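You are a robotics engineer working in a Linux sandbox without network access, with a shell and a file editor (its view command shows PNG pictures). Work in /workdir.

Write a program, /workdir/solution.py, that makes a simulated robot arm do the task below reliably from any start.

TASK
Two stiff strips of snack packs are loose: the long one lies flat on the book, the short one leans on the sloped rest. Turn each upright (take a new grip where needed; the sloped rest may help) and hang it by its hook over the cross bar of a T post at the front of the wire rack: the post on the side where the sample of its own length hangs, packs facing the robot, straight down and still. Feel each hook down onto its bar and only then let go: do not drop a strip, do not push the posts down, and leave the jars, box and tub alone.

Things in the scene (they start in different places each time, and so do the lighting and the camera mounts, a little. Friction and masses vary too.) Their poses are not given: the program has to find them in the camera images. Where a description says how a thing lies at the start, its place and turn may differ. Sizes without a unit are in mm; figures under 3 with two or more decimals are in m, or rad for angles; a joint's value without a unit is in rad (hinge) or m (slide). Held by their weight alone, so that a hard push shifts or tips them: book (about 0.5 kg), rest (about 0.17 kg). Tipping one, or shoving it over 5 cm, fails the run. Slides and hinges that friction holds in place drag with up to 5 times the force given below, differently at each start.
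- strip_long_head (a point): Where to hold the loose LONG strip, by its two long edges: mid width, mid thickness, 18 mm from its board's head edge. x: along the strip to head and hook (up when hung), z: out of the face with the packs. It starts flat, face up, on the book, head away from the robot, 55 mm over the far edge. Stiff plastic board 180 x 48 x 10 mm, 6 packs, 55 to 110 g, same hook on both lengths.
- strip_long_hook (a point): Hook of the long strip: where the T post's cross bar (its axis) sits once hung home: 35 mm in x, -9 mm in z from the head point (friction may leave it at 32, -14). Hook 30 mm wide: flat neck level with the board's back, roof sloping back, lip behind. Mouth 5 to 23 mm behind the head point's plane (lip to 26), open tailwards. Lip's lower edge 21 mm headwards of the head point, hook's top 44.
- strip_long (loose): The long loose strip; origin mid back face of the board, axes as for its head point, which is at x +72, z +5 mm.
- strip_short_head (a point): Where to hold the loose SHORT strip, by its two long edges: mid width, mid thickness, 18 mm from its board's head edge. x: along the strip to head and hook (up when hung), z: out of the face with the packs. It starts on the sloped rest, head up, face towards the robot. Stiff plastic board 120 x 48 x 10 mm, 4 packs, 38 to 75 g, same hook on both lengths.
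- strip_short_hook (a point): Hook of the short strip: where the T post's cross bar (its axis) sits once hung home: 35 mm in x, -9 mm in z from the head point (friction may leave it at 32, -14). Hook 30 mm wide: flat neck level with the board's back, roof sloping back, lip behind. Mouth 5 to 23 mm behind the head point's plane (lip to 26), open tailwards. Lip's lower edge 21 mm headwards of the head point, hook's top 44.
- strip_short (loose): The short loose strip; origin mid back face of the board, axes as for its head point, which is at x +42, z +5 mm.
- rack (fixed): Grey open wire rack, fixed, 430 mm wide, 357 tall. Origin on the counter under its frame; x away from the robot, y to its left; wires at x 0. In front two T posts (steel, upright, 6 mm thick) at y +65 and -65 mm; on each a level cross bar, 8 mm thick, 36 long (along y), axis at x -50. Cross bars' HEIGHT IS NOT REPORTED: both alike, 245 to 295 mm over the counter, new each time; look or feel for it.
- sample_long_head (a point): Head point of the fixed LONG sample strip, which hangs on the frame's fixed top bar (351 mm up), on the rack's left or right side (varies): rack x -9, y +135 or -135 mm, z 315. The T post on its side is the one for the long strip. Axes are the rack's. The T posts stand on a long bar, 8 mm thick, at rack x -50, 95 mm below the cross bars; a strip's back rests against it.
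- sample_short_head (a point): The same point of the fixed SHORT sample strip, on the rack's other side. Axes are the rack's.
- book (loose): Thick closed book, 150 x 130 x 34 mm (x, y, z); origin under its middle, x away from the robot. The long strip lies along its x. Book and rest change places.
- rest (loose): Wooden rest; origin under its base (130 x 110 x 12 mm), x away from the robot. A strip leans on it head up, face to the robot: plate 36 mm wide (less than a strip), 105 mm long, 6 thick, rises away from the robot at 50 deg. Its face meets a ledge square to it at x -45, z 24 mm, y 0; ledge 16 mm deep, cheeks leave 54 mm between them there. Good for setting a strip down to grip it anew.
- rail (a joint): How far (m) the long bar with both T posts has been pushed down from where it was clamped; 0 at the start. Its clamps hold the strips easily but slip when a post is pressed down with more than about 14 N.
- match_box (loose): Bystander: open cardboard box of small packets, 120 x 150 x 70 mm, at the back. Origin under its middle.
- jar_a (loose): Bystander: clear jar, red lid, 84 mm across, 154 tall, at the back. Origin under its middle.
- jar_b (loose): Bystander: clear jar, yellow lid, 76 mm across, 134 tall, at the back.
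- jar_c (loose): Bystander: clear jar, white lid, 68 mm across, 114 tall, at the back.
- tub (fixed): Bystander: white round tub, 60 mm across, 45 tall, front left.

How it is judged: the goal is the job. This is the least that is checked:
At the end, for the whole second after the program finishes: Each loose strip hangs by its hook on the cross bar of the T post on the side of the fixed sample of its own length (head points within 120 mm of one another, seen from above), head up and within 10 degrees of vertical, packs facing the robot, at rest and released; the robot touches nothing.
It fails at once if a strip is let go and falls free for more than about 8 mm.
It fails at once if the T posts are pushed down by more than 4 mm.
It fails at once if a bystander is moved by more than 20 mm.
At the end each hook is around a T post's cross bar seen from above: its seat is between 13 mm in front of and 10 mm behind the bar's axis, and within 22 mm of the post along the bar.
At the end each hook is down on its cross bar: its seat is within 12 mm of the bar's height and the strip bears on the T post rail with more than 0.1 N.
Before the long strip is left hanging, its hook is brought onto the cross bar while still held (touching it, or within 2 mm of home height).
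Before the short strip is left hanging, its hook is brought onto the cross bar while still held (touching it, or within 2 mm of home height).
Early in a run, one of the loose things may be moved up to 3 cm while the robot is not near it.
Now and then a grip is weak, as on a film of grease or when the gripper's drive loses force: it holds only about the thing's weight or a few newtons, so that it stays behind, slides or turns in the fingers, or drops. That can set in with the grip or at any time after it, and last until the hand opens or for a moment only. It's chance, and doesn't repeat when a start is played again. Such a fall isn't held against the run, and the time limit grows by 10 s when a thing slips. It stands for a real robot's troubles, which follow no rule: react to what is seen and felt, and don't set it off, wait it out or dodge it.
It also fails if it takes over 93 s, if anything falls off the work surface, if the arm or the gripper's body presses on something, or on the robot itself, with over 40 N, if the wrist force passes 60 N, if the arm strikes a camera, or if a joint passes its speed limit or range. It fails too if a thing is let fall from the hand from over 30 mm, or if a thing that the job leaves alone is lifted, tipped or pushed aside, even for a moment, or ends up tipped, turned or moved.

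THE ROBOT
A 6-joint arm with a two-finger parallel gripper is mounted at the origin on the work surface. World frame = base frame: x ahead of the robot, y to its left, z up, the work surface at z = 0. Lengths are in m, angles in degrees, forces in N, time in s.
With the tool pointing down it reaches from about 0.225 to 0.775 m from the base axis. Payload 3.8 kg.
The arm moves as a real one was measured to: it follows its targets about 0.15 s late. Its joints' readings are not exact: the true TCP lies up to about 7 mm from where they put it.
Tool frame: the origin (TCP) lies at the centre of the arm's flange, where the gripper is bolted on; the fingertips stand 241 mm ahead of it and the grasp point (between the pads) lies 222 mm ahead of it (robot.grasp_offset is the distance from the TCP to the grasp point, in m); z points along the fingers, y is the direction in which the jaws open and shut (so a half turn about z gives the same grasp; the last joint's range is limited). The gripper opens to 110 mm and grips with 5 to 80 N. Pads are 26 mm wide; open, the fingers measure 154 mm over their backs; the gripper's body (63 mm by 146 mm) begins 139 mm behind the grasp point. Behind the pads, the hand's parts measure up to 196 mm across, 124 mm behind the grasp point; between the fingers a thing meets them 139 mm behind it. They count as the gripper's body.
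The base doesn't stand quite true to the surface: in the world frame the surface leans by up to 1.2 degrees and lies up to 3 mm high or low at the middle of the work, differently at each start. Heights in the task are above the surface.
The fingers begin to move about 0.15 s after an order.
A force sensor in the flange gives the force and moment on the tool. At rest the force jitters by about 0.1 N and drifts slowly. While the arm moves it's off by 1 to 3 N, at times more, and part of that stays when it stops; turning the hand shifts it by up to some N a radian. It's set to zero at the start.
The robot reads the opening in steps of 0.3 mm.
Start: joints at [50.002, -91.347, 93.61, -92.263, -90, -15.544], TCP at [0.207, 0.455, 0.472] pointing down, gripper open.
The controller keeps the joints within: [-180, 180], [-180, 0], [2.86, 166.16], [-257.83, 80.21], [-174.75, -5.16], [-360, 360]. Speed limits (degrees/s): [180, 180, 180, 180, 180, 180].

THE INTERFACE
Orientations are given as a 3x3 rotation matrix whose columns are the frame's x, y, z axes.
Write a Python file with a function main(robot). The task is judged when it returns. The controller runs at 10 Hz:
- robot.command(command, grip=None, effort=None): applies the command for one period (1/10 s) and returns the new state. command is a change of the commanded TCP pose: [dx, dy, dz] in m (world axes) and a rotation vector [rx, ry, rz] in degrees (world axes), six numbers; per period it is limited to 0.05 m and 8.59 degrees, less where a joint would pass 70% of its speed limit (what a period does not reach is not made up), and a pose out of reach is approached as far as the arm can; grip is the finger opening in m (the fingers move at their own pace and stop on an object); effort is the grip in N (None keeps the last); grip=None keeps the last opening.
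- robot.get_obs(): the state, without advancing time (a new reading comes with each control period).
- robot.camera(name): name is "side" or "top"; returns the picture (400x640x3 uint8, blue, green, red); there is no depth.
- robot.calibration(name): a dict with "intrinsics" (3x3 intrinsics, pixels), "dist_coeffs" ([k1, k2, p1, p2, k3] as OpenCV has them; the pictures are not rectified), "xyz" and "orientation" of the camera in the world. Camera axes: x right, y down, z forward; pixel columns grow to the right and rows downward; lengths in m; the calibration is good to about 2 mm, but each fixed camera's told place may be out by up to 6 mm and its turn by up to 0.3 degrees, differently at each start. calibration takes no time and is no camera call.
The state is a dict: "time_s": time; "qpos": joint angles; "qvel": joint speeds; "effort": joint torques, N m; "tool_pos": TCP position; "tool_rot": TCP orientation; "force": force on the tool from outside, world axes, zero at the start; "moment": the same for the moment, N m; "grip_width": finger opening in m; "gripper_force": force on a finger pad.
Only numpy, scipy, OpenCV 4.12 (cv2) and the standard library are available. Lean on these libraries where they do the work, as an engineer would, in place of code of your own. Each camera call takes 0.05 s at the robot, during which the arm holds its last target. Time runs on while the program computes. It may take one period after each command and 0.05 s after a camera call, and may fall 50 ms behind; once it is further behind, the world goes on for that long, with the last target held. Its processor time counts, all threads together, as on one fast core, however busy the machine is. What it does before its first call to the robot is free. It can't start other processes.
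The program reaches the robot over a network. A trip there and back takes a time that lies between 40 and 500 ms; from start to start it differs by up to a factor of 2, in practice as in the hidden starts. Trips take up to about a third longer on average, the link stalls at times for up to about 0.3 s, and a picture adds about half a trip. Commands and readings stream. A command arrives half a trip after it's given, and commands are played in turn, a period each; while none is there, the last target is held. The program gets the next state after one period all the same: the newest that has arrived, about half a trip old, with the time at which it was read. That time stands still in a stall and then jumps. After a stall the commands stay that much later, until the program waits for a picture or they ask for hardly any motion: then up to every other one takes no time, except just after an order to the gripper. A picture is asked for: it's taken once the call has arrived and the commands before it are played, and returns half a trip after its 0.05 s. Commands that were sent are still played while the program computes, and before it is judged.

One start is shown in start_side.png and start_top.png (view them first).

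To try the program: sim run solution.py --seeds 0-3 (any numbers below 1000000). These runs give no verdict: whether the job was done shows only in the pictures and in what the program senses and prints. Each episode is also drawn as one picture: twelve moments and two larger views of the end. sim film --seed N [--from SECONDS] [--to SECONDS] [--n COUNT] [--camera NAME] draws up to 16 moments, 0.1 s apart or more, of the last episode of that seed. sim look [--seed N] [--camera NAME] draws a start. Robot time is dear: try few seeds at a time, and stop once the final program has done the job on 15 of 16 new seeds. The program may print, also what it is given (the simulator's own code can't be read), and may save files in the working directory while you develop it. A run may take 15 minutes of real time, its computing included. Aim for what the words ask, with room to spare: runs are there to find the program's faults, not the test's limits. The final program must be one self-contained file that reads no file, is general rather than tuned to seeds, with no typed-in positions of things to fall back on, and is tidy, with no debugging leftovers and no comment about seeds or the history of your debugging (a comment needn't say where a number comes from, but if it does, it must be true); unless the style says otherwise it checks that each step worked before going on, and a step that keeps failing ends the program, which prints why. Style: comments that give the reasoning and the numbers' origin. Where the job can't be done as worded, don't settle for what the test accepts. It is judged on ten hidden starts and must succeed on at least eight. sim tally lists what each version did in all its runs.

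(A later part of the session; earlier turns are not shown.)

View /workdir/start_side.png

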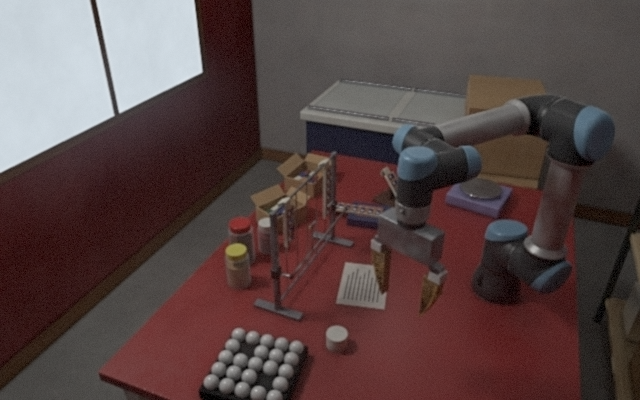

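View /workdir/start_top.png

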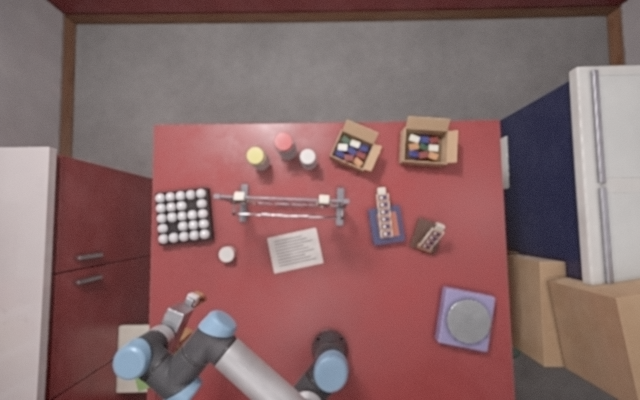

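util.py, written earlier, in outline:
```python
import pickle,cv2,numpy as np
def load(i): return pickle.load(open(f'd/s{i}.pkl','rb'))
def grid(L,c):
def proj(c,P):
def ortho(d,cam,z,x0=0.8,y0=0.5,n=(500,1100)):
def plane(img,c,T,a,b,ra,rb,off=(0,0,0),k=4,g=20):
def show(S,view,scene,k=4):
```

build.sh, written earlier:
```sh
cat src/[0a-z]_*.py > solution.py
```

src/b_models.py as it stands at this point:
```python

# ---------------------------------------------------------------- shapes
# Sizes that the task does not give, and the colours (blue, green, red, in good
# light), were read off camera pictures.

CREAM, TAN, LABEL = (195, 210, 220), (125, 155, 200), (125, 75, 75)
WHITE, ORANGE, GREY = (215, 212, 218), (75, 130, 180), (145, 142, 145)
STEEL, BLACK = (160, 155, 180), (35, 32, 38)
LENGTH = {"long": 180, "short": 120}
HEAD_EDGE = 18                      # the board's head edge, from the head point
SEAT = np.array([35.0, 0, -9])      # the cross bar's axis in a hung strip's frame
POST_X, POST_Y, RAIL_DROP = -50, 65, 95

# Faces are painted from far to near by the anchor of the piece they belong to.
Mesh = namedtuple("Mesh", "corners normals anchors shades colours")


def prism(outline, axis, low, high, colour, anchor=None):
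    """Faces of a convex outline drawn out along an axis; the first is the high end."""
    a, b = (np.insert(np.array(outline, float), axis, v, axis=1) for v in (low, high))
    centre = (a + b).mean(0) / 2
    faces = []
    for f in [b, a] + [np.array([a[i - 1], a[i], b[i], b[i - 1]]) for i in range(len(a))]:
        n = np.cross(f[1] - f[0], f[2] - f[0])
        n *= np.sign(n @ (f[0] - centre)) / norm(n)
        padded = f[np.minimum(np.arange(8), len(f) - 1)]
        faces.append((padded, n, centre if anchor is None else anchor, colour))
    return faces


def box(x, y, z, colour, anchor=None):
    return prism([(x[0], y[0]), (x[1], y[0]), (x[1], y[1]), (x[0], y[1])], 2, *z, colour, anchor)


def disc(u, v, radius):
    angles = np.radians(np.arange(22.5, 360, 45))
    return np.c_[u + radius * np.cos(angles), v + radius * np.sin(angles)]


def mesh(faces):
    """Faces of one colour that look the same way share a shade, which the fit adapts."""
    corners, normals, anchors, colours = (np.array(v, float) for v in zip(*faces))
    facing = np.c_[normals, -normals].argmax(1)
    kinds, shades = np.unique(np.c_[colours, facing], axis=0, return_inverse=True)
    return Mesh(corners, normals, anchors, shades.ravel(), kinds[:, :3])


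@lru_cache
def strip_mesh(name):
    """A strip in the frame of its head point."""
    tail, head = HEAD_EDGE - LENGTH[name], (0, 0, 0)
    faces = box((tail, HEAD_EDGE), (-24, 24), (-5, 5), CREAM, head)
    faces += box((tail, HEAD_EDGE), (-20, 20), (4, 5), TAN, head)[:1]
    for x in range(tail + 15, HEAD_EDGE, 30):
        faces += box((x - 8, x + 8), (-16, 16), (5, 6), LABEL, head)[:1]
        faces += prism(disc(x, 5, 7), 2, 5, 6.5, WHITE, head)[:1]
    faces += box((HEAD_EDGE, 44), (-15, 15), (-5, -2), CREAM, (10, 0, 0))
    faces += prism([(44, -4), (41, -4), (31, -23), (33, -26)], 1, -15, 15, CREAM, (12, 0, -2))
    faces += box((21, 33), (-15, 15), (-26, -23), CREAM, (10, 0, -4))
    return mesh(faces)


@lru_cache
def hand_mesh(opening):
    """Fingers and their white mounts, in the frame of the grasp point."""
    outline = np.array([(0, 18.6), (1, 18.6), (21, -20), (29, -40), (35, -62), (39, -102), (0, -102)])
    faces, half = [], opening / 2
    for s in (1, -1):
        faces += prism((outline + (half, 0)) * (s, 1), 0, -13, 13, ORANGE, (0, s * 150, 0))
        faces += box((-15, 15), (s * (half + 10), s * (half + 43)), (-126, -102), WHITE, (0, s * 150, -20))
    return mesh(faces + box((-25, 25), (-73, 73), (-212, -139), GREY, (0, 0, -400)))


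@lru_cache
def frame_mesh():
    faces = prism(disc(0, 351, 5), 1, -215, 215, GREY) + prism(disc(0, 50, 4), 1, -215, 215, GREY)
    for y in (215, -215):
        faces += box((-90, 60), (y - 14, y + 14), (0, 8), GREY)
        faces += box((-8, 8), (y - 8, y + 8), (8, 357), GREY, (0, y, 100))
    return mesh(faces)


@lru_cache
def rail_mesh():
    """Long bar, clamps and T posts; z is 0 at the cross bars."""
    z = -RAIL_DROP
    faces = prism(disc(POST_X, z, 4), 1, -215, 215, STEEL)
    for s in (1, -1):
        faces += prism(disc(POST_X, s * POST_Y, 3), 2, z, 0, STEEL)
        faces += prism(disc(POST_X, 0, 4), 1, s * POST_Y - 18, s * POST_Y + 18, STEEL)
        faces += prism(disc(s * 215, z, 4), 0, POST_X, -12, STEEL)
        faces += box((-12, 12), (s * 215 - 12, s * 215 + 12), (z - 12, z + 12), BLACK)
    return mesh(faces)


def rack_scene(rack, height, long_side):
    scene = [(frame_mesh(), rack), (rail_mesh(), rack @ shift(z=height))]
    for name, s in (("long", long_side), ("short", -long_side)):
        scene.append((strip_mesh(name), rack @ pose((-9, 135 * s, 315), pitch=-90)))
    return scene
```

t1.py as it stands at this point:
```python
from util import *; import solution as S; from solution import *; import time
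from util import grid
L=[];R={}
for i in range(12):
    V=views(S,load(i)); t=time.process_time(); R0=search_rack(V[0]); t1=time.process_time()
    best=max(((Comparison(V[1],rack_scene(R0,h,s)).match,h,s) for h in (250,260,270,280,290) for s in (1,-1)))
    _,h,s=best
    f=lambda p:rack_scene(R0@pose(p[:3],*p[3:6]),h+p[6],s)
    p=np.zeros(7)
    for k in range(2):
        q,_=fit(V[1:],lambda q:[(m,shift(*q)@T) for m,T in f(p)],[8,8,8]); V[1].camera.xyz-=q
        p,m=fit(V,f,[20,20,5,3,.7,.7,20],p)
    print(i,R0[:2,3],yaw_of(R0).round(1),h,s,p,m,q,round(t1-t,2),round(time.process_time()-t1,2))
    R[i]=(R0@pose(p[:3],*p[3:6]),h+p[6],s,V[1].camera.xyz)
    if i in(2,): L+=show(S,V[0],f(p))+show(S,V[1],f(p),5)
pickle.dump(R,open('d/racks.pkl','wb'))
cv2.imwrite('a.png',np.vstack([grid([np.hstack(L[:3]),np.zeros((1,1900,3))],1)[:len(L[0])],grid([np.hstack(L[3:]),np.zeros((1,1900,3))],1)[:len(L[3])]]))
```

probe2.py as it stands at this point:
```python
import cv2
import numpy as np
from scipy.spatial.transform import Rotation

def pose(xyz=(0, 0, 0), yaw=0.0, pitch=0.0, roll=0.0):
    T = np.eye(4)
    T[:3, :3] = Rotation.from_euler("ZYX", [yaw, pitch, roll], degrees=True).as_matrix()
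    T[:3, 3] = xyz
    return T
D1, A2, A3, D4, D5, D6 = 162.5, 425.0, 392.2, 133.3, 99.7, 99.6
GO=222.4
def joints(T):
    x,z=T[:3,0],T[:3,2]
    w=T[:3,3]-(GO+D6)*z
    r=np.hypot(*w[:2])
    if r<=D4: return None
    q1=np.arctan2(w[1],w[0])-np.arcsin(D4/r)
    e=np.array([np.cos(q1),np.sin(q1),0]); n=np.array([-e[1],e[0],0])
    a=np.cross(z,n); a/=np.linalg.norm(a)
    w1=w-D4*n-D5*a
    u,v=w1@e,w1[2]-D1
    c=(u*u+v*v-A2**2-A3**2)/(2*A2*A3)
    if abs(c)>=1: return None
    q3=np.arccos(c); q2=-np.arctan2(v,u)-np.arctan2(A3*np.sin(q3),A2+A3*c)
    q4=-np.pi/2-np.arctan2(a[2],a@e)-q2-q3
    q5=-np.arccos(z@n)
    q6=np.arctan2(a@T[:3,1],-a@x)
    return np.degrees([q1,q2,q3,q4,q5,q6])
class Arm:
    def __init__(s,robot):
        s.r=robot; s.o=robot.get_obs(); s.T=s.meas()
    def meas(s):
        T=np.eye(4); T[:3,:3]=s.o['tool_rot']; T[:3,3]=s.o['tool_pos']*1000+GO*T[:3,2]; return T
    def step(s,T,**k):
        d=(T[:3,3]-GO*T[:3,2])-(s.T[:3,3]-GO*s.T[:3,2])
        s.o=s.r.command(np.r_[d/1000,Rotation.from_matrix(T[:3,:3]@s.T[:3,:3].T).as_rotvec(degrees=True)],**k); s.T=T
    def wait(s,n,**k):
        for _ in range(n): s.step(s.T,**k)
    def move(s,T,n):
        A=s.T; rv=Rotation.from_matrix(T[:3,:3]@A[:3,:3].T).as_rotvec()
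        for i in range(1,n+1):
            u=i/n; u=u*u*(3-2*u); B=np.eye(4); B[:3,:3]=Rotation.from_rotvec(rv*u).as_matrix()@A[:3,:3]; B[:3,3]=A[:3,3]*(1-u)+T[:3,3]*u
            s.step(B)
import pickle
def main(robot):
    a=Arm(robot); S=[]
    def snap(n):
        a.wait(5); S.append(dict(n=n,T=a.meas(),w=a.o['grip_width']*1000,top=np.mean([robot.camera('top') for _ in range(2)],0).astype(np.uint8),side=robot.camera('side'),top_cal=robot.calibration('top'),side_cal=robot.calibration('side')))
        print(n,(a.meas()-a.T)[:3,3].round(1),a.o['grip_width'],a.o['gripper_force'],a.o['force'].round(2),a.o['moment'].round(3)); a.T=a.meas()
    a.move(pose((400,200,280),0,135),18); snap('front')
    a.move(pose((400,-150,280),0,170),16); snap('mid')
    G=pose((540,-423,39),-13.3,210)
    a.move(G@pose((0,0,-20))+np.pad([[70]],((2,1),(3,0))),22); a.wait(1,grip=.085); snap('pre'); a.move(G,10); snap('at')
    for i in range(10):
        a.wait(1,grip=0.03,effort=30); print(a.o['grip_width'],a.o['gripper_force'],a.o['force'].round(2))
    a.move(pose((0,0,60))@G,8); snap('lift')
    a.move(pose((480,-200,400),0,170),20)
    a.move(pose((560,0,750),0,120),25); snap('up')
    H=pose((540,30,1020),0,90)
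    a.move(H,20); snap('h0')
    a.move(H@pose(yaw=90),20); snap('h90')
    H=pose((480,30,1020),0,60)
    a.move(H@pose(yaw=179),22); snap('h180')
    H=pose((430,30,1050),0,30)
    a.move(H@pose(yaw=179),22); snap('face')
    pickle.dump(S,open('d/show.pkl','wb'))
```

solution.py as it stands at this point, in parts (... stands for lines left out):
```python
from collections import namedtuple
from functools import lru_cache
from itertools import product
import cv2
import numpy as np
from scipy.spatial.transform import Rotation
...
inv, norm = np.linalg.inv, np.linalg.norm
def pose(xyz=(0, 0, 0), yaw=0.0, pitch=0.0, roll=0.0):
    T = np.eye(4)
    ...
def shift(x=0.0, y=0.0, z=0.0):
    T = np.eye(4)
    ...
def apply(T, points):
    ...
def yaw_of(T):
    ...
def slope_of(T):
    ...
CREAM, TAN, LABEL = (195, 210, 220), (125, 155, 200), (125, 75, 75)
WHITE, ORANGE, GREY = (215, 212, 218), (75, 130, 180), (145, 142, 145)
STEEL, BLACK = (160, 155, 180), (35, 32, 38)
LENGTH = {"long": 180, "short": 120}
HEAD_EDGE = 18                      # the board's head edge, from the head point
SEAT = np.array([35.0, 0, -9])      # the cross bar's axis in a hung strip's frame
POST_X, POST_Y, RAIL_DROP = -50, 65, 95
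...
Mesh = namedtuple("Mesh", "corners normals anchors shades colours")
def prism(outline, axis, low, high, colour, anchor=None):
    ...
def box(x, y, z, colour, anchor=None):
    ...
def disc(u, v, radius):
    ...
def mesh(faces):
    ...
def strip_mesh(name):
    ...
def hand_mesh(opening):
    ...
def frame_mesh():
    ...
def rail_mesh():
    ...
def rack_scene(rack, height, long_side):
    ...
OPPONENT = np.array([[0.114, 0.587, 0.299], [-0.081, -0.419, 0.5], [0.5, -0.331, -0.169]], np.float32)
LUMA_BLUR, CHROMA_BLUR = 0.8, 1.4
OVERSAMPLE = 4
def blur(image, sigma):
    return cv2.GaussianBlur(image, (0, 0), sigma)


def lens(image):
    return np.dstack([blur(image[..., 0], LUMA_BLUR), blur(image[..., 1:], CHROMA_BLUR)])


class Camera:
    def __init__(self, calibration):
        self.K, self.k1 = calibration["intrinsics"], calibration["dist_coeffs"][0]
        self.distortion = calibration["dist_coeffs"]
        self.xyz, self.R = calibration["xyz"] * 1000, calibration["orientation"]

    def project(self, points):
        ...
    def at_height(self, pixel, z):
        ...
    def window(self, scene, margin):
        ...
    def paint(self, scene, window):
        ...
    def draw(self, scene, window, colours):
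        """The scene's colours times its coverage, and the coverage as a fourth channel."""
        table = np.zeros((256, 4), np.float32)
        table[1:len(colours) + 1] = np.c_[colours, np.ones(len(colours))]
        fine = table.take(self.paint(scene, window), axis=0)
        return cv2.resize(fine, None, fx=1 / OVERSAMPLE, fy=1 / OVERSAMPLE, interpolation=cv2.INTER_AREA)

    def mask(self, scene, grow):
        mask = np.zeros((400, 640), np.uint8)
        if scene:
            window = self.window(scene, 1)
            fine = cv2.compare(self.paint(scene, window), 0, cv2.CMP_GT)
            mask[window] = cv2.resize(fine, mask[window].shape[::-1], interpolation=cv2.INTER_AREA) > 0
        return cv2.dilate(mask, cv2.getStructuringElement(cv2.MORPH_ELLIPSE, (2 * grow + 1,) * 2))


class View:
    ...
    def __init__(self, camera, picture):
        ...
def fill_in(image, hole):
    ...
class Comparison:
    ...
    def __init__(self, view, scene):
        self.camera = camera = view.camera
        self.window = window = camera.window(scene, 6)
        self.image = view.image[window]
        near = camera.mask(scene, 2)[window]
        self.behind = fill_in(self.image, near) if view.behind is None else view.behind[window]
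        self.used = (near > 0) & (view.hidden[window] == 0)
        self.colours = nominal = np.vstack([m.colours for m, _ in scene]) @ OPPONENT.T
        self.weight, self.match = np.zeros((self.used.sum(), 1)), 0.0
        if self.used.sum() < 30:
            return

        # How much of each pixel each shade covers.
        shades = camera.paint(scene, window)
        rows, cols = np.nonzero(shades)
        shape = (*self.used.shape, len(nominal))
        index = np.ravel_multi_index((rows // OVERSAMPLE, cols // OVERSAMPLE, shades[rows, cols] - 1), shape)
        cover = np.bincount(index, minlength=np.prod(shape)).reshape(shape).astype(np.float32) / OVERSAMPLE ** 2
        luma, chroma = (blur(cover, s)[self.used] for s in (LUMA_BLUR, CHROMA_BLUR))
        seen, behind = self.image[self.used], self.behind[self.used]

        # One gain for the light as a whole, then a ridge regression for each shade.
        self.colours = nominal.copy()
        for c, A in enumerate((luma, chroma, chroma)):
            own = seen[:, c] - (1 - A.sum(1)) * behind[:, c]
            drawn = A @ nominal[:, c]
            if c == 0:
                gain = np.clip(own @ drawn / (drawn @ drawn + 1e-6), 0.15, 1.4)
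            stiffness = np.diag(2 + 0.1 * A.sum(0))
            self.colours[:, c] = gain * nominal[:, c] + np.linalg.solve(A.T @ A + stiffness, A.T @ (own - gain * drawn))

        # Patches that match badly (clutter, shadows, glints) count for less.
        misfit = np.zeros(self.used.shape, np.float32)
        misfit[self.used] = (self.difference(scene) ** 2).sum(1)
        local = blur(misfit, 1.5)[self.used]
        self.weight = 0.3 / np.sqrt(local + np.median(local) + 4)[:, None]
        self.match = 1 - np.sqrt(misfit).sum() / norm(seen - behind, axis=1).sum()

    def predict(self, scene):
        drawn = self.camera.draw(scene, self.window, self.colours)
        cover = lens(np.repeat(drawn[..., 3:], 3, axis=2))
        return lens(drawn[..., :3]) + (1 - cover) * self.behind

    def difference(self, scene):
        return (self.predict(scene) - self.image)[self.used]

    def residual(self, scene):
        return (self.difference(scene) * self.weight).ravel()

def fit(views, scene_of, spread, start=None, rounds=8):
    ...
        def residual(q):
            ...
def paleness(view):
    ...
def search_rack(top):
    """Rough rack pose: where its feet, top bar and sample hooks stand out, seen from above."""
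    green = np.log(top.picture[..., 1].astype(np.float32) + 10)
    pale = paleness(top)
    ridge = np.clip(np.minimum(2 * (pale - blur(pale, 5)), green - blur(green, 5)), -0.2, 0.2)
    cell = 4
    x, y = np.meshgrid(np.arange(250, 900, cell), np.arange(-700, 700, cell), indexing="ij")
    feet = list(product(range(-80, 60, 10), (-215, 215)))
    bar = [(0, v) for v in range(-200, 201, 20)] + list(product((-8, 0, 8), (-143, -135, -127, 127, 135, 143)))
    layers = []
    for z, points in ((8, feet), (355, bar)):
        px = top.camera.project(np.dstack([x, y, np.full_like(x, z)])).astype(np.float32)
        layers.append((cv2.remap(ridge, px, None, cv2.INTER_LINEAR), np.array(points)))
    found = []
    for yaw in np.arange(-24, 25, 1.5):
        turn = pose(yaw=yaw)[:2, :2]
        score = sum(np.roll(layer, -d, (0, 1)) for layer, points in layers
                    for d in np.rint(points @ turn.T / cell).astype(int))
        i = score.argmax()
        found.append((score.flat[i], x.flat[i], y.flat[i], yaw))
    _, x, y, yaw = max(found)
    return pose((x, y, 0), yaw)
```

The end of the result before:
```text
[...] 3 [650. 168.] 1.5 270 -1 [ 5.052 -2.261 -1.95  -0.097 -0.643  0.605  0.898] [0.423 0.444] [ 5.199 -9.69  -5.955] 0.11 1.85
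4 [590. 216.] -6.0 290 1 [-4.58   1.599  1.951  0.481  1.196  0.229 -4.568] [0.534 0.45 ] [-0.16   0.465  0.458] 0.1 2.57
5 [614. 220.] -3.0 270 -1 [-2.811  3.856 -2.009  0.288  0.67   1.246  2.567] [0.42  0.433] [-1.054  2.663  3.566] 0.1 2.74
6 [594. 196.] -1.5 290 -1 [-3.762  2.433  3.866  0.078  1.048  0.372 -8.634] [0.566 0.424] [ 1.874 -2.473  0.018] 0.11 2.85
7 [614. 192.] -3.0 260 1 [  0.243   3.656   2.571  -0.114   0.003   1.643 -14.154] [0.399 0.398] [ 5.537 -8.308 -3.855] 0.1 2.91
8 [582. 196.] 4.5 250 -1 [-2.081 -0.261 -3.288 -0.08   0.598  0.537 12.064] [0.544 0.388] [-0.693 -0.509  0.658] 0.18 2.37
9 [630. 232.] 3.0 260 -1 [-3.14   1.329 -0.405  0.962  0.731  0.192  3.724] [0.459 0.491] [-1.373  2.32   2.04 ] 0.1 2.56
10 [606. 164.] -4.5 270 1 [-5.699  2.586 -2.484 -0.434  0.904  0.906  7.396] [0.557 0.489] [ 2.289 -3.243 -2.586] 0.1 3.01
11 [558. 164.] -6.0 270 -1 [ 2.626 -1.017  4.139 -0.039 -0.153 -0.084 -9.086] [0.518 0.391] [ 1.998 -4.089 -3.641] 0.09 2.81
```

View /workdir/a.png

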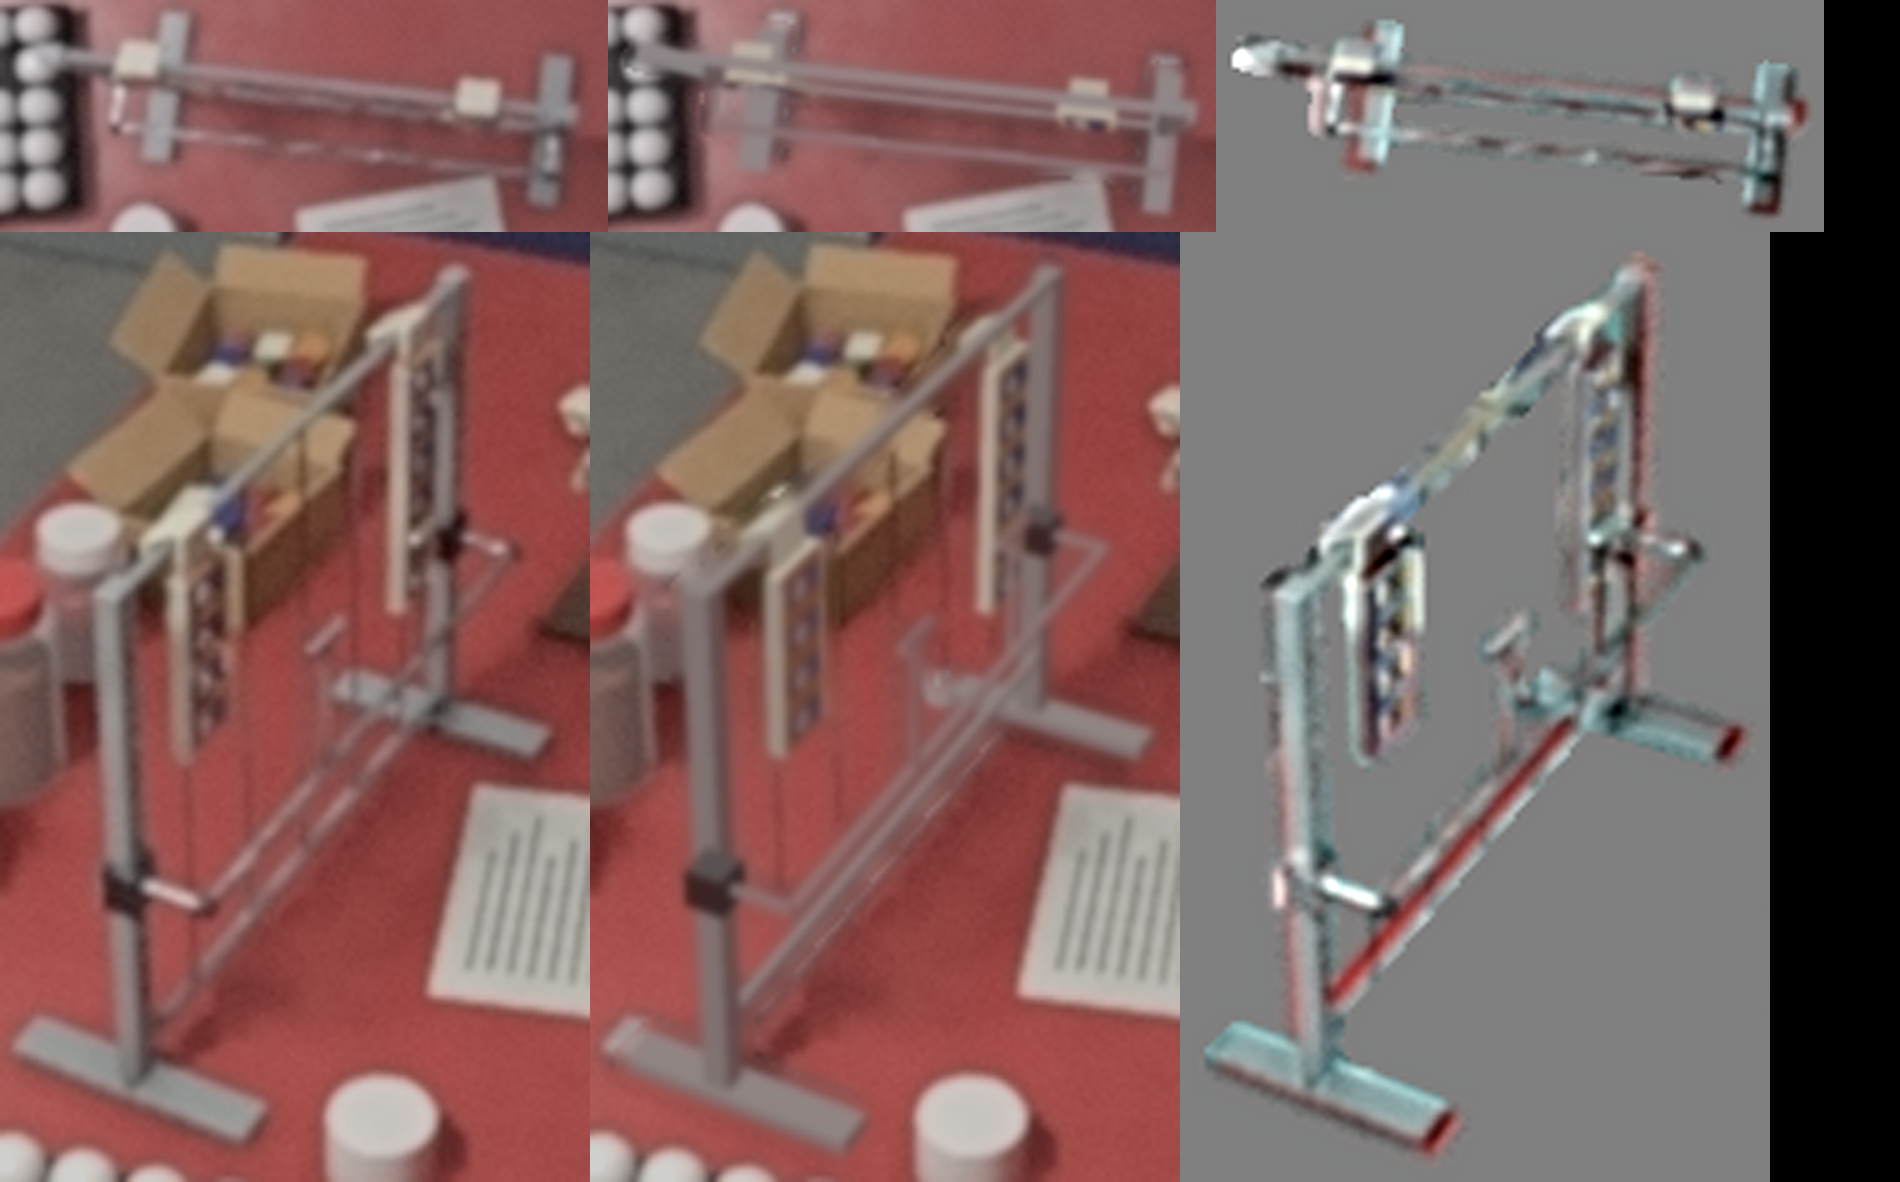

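```bash
cd /workdir; cat > ed.py <<'E'
def sub(f,a,b):
    t=open(f).read(); assert t.count(a)==1,(t.count(a),a); open(f,'w').write(t.replace(a,b))
def between(f,a,b,new):
    t=open(f).read(); i=t.index(a); j=t.index(b,i) if b else len(t); open(f,'w').write(t[:i]+new+t[j:])
E
python3 - <<'E'
from ed import *
f='src/c_vision.py'
between(f,"        table = np.zeros((256, 4)","    def mask",'''        table = np.zeros((1, 256, 4), np.float32)
        table[0, 1:len(colours) + 1] = np.c_[colours, np.full(len(colours), 255)]
        zero = np.array([0, 128, 128, 0], np.float32)
        fine = cv2.LUT(cv2.merge([self.paint(scene, window)] * 4), np.clip(table + zero, 0, 255).astype(np.uint8))
        return halve(halve(fine)) - zero

''')
between(f,"def lens","class Camera",'''def halve(image):
    return cv2.resize(image, None, fx=0.5, fy=0.5, interpolation=cv2.INTER_AREA)


''')
between(f,"        cover = lens(","    def difference",'''        luma, chroma = blur(drawn, LUMA_BLUR), blur(drawn, CHROMA_BLUR)
        image = chroma[..., :3] + (1 - chroma[..., 3:] / 255) * self.behind
        image[..., 0] = luma[..., 0] + (1 - luma[..., 3] / 255) * self.behind[..., 0]
        return image

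''')
sub(f,"cv2.resize(fine, mask[window].shape[::-1], interpolation=cv2.INTER_AREA) > 0","halve(halve(fine)) > 0")
sub(f,"np.diag(2 + 0.1 * A.sum(0))","np.diag(1 + 0.04 * A.sum(0))")
sub('src/b_models.py',"(145, 142, 145)","(148, 148, 145)")
E
sh build.sh; cat > t2.py <<'E'
from util import *; import solution as S; from solution import *; import time
from multiprocessing import Pool
R=pickle.load(open('d/racks.pkl','rb'))
names='flo fhi fw ft ux uy Y lz lr tr cx cz hlo hhi hz sx rr rx'.split()
g0=np.array([-82,62,14,8,7,7,215,36,4,5,12,11,-8,20,359,-9,4,-50.])
def scene(T,h,s,g):
    flo,fhi,fw,ft,ux,uy,Y,lz,lr,tr,cx,cz,hlo,hhi,hz,sx,rr,rx=g
    a,b=ms(tuple(g))
    return [(a,T),(b,T@shift(z=h))]+[(board(n),T@pose((sx,135*k,315),pitch=-90)) for n,k in(('long',s),('short',-s))]
@lru_cache
def board(n):
    m=strip_mesh(n); return Mesh(*[x[:-12] for x in m[:4]],m.colours)
@lru_cache
def ms(g):
    flo,fhi,fw,ft,ux,uy,Y,lz,lr,tr,cx,cz,hlo,hhi,hz,sx,rr,rx=g
    F=prism(disc(0,351,tr),1,-Y,Y,GREY,(0,-170,150))+prism(disc(0,lz,lr),1,-Y,Y,GREY)
    for k in(1,-1):
        y=k*Y
        F+=box((flo,fhi),(y-fw,y+fw),(0,ft),GREY)+box((-ux,ux),(y-uy,y+uy),(8,357),GREY,(0,y,100))+box((hlo,hhi),(k*135-15,k*135+15),(hz-3,hz),CREAM)
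    z=-95;G=prism(disc(rx,z,rr),1,-Y,Y,STEEL)
    for s in(1,-1):
        G+=prism(disc(rx,s*65,3),2,z,0,STEEL)+prism(disc(rx,0,rr),1,s*65-18,s*65+18,STEEL)+prism(disc(s*Y,z,rr),0,rx,-12,(160,155,181))+box((-cx,cx),(s*Y-cx,s*Y+cx),(z-cz,z+cz),BLACK)
    return mesh(F),mesh(G)
def one(i):
    V=views(S,load(i)); T,h,s,xyz=R[i]; V[1].camera.xyz=xyz
    if i in(7,11): s=-s
    f=lambda p:scene(T@pose(p[:3],*p[3:6]),h+p[6],s,g0+p[7:])
    p,m=fit(V,f,[20,20,5,3,.7,.7,20]+[4]*len(g0),rounds=12)
    return np.r_[m,g0+p[7:]],show(S,V[0],f(p))+show(S,V[1],f(p),5)
r=Pool(4).map(one,range(12)); G=np.array([x[0] for x in r]); print(G.round(1)); print(dict(zip(['m','m2']+names,np.median(G,0).round(2).tolist())))
L=r[2][1]
cv2.imwrite('a.png',np.vstack([grid([np.hstack(L[:3]),np.zeros((1,1900,3))],1)[:len(L[0])],grid([np.hstack(L[3:]),np.zeros((1,1900,3))],1)[:len(L[3])]]))
E
export OMP_NUM_THREADS=1; time python3 t2.py
```

View /workdir/a.png

```text
[[  0.7   0.7 -80.4  77.8  14.1   7.6   6.5   9.  206.6  25.4   4.4   4.8  11.6  15.5  -5.3  17.3 359.8  -8.2   3.7 -50.2]
 [  0.7   0.7 -80.1  76.1  13.8   8.9   5.9  11.3 206.3  26.    3.9   5.5  11.3  14.   -5.2  17.1 358.5  -8.2   5.  -50.1]
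 [  0.6   0.7 -80.3  78.1  14.3   6.7   7.2   9.4 207.3  29.5   2.7   4.1  10.2  16.2  -8.4  16.5 355.7  -8.8   3.8 -50.9]
 [  0.6   0.6 -81.2  71.1  15.    7.3   6.2   8.6 208.   28.4   3.9   5.1  10.7  15.4  -7.6  16.9 355.6  -9.5   4.3 -49.4]
 [  0.7   0.7 -78.1  76.4  13.8   9.3   6.   10.9 204.8  29.5   5.    4.9  11.1  15.3  -8.3  15.7 353.1  -7.7   4.1 -50.5]
 [  0.7   0.7 -79.5  75.   15.7  11.    0.9  17.6 206.1  32.9   3.4   5.6  10.9  15.4  -6.8  17.9 352.6  -6.7   2.4 -49.5]
 [  0.7   0.6 -78.5  66.4  15.5   9.5   4.6  11.9 206.2  30.2   3.6   5.6  11.5  13.9  -5.2  17.1 354.2  -7.    4.9 -50.1]
 [  0.6   0.5 -77.2  74.6  15.7  10.   11.2   0.5 208.3  34.6   3.3   5.1  10.6  15.4  -9.7  14.6 358.1  -5.7   5.8 -50.4]
 [  0.7   0.6 -77.7  75.4  13.7  13.8   5.7   5.8 205.7  30.1   2.4   5.5   9.7  14.3  -8.6  18.1 358.9  -7.9   4.4 -49.7]
 [  0.6   0.6 -79.5  75.9  15.7  11.4   6.4   8.9 206.7  28.9   2.2   4.9  12.5   9.6  -8.3  17.2 355.4  -8.8   5.  -49.5]
 [  0.7   0.6 -80.1  74.9  14.    8.5   5.8   9.6 206.8  26.8   3.5   4.8  12.6  14.3  -6.9  16.6 355.2  -8.3   4.  -50.6]
 [  0.6   0.6 -78.8  66.5  15.1   9.8   4.5  11.9 205.8  32.3   3.9   6.1  11.2  14.1  -9.2  16.5 354.3  -6.3   5.1 -49.5]]
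{'m': 0.69, 'm2': 0.65, 'flo': -79.49, 'fhi': 75.2, 'fw': 14.65, 'ft': 9.42, 'ux': 5.92, 'uy': 9.5, 'Y': 206.45, 'lz': 29.5, 'lr': 3.54, 'tr': 5.1, 'cx': 11.15, 'cz': 14.77, 'hlo': -7.92, 'hhi': 17.02, 'hz': 355.51, 'sx': -8.01, 'rr': 4.36, 'rx': -50.09}

real	0m17.674s
user	1m3.221s
sys	0m1.259s
```

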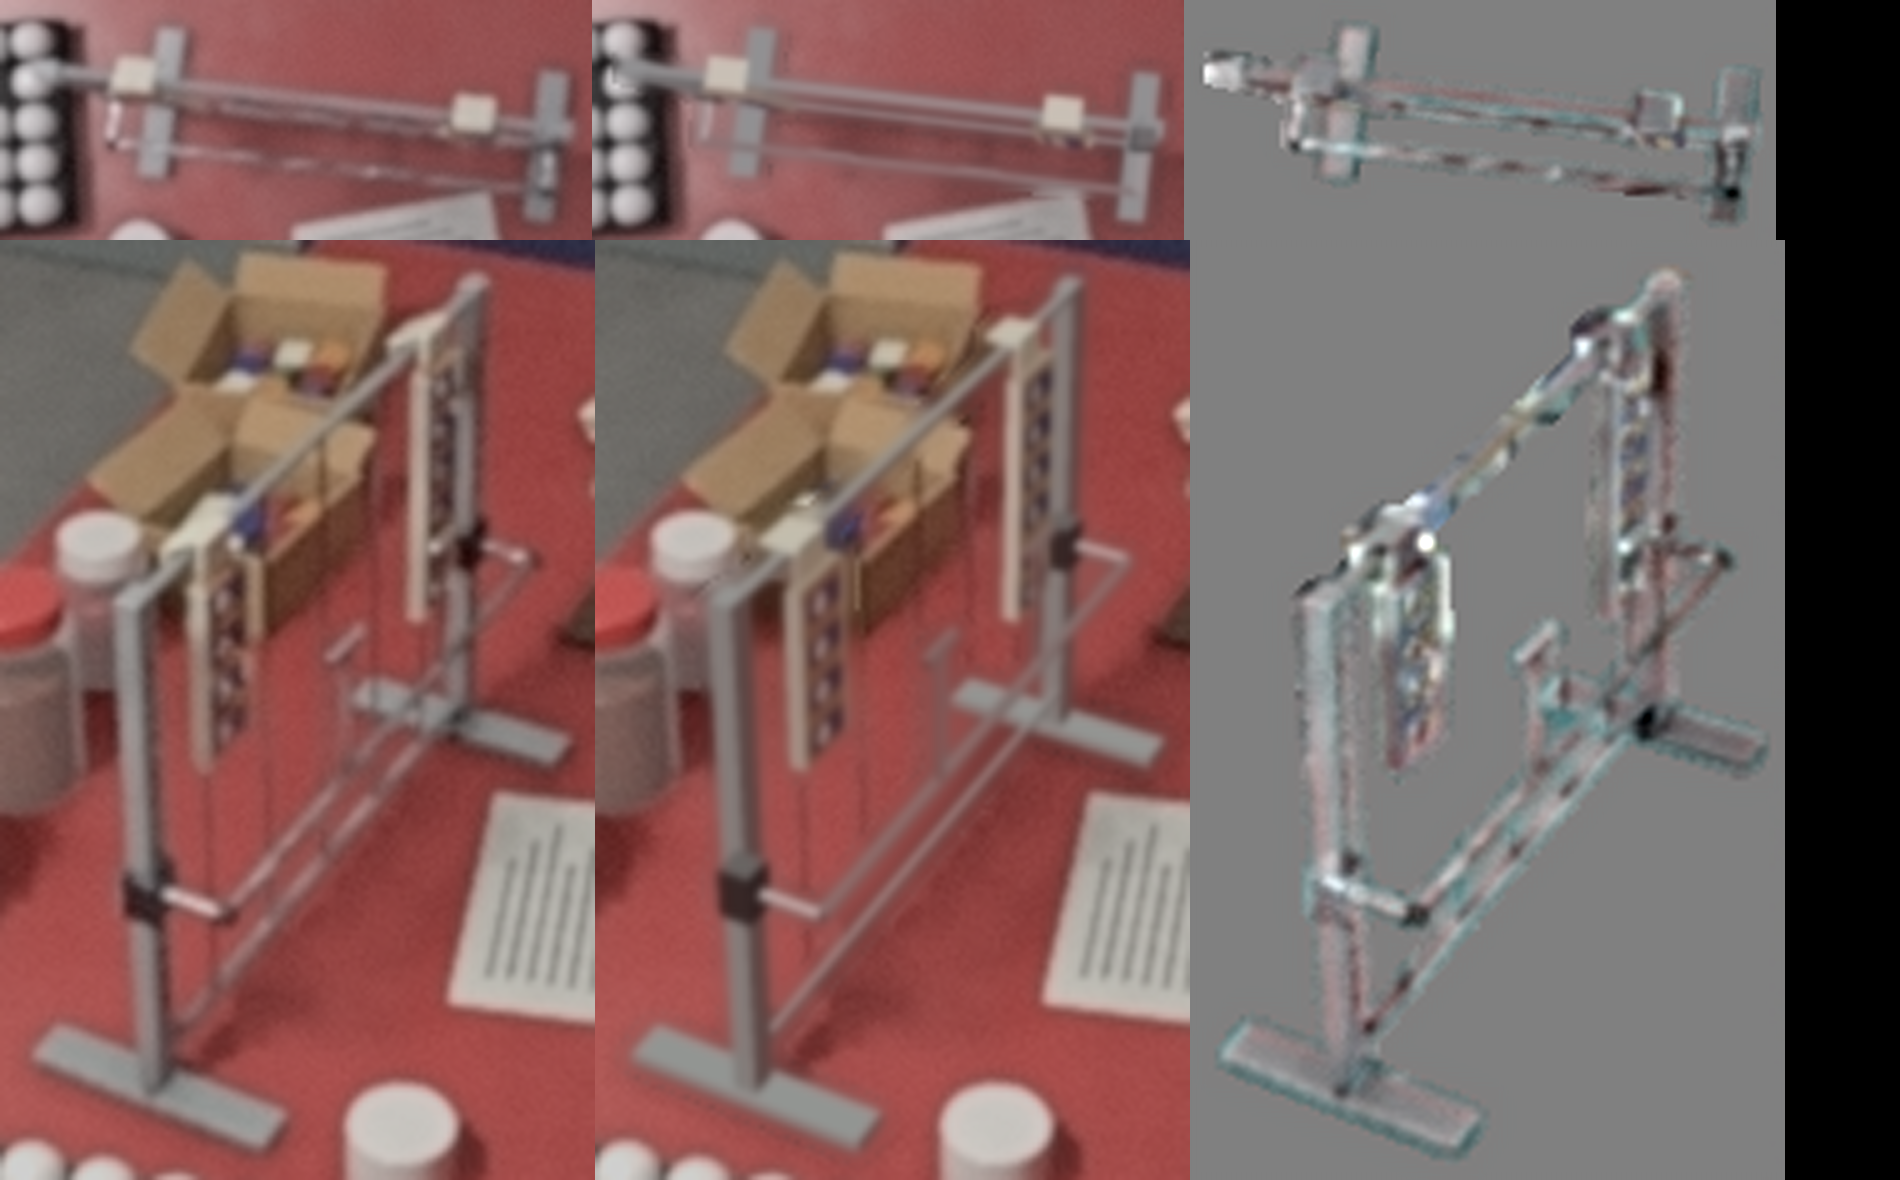

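```bash
cd /workdir; python3 - <<'E'
from ed import *
f='src/b_models.py'
between(f,"@lru_cache\ndef frame_mesh","def rack_scene",'''@lru_cache
def frame_mesh():
    faces = prism(disc(0, 28, 3.5), 1, -UPRIGHT_Y, UPRIGHT_Y, STEEL)
    faces += prism(disc(0, 351, 5), 1, -UPRIGHT_Y, UPRIGHT_Y, GREY, (0, -170, 150))
    for y in (UPRIGHT_Y, -UPRIGHT_Y):
        faces += box((-79, 79), (y - 14.5, y + 14.5), (0, 8), GREY)
        faces += box((-7, 7), (y - 7, y + 7), (8, 357), GREY, (0, y, 100))
    return mesh(faces)


@lru_cache
def rail_mesh():
    """Long bar, clamps and T posts; z is 0 at the cross bars."""
    z = -RAIL_DROP
    faces = prism(disc(POST_X, z, 4), 1, -UPRIGHT_Y, UPRIGHT_Y, STEEL)
    for post, end in ((POST_Y, UPRIGHT_Y), (-POST_Y, -UPRIGHT_Y)):
        faces += prism(disc(POST_X, post, 3), 2, z, 0, STEEL)
        faces += prism(disc(POST_X, 0, 4), 1, post - 18, post + 18, STEEL)
        faces += prism(disc(end, z, 4), 0, POST_X, -11, GLINT)
        faces += box((-11, 11), (end - 11, end + 11), (z - 15, z + 15), BLACK)
        faces += box((POST_X - 4, POST_X + 4), (end - 4, end + 4), (z - 4, z + 4), BLACK, (POST_X, end, -50))
    return mesh(faces)


''')
sub(f,"STEEL, BLACK = (160, 155, 180), (35, 32, 38)","STEEL, GLINT, BLACK = (140, 135, 160), (175, 170, 195), (35, 32, 38)")
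sub('src/c_vision.py',"(-215, 215)","(-UPRIGHT_Y, UPRIGHT_Y)")
sub('src/c_vision.py',"range(-80, 60, 10)","range(-70, 71, 10)")
E
sh build.sh; cat > t3.py <<'E'
from util import *; import solution as S; from solution import *; import time
from multiprocessing import Pool
R=pickle.load(open('d/racks.pkl','rb'))
SH={s['n']:s for s in pickle.load(open('d/show.pkl','rb'))}
d=load(2); V=views(S,d)
T0=pose((544,-424,39),-13.3)
f=lambda p:[(strip_mesh('long'),T0@pose(p[:3],*p[3:]))]
H=SH['front']; VH=views(S,H)
g=lambda p:[(hand_mesh(110),H['T']@pose(p[:3],*p[3:]))]
T,h,s,_=R[2]
k=lambda p:rack_scene(T@pose(p[:3],*p[3:6]),h,s)
L=[];C=[]
for VV,ff in((V,f),(VH,g),(V,k)):
  for v in VV:
    t=time.process_time();p,m=fit([v],ff,[8,8,8,1,1,1]); print(p,m,time.process_time()-t); C.append((v,ff(p)))
    if ff is not k:L+=show(S,v,ff(p),6)
for lb in(.5,.65,.8,1):
  for cb in(lb,1.1,1.4,1.8):
    S.LUMA_BLUR,S.CHROMA_BLUR=lb,cb; print(lb,cb,np.array([Comparison(*c).match for c in C]))
cv2.imwrite('a.png',grid(L,3))
E
export OMP_NUM_THREADS=1; python3 t3.py
```

View /workdir/a.png

```text
[ 1.816 -0.406  2.504 -1.205 -0.605 -0.395] [0.831] 0.086513595
[ 2.513 12.525 -4.726 -0.461 -0.51  -0.023] [0.768] 0.076242704
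[-4.455  2.033  2.732  0.426 -0.624 -0.021] [0.606] 0.172577419
[-9.079  1.609  6.659 -0.416 -1.211 -0.146] [0.622] 0.1923144200000001
Traceback (most recent call last):
  File "/workdir/t3.py", line 15, in <module>
    t=time.process_time();p,m=fit([v],ff,[8,8,8,1,1,1]); print(p,m,time.process_time()-t); C.append((v,ff(p)))
                              ~~~^^^^^^^^^^^^^^^^^^^^^^
  File "/workdir/solution.py", line 303, in fit
    comparisons = [Comparison(v, scene_of(p)) for v in views]
                                 ~~~~~~~~^^^
  File "/workdir/t3.py", line 11, in <lambda>
    k=lambda p:rack_scene(T@pose(p[:3],*p[3:6]),h,s)
               ~~~~~~~~~~^^^^^^^^^^^^^^^^^^^^^^^^^^^
  File "/workdir/solution.py", line 137, in rack_scene
    scene = [(frame_mesh(), rack), (rail_mesh(), rack @ shift(z=height))]
              ~~~~~~~~~~^^
  File "/workdir/solution.py", line 114, in frame_mesh
    faces = prism(disc(0, 28, 3.5), 1, -UPRIGHT_Y, UPRIGHT_Y, STEEL)
                                        ^^^^^^^^^
NameError: name 'UPRIGHT_Y' is not defined
```

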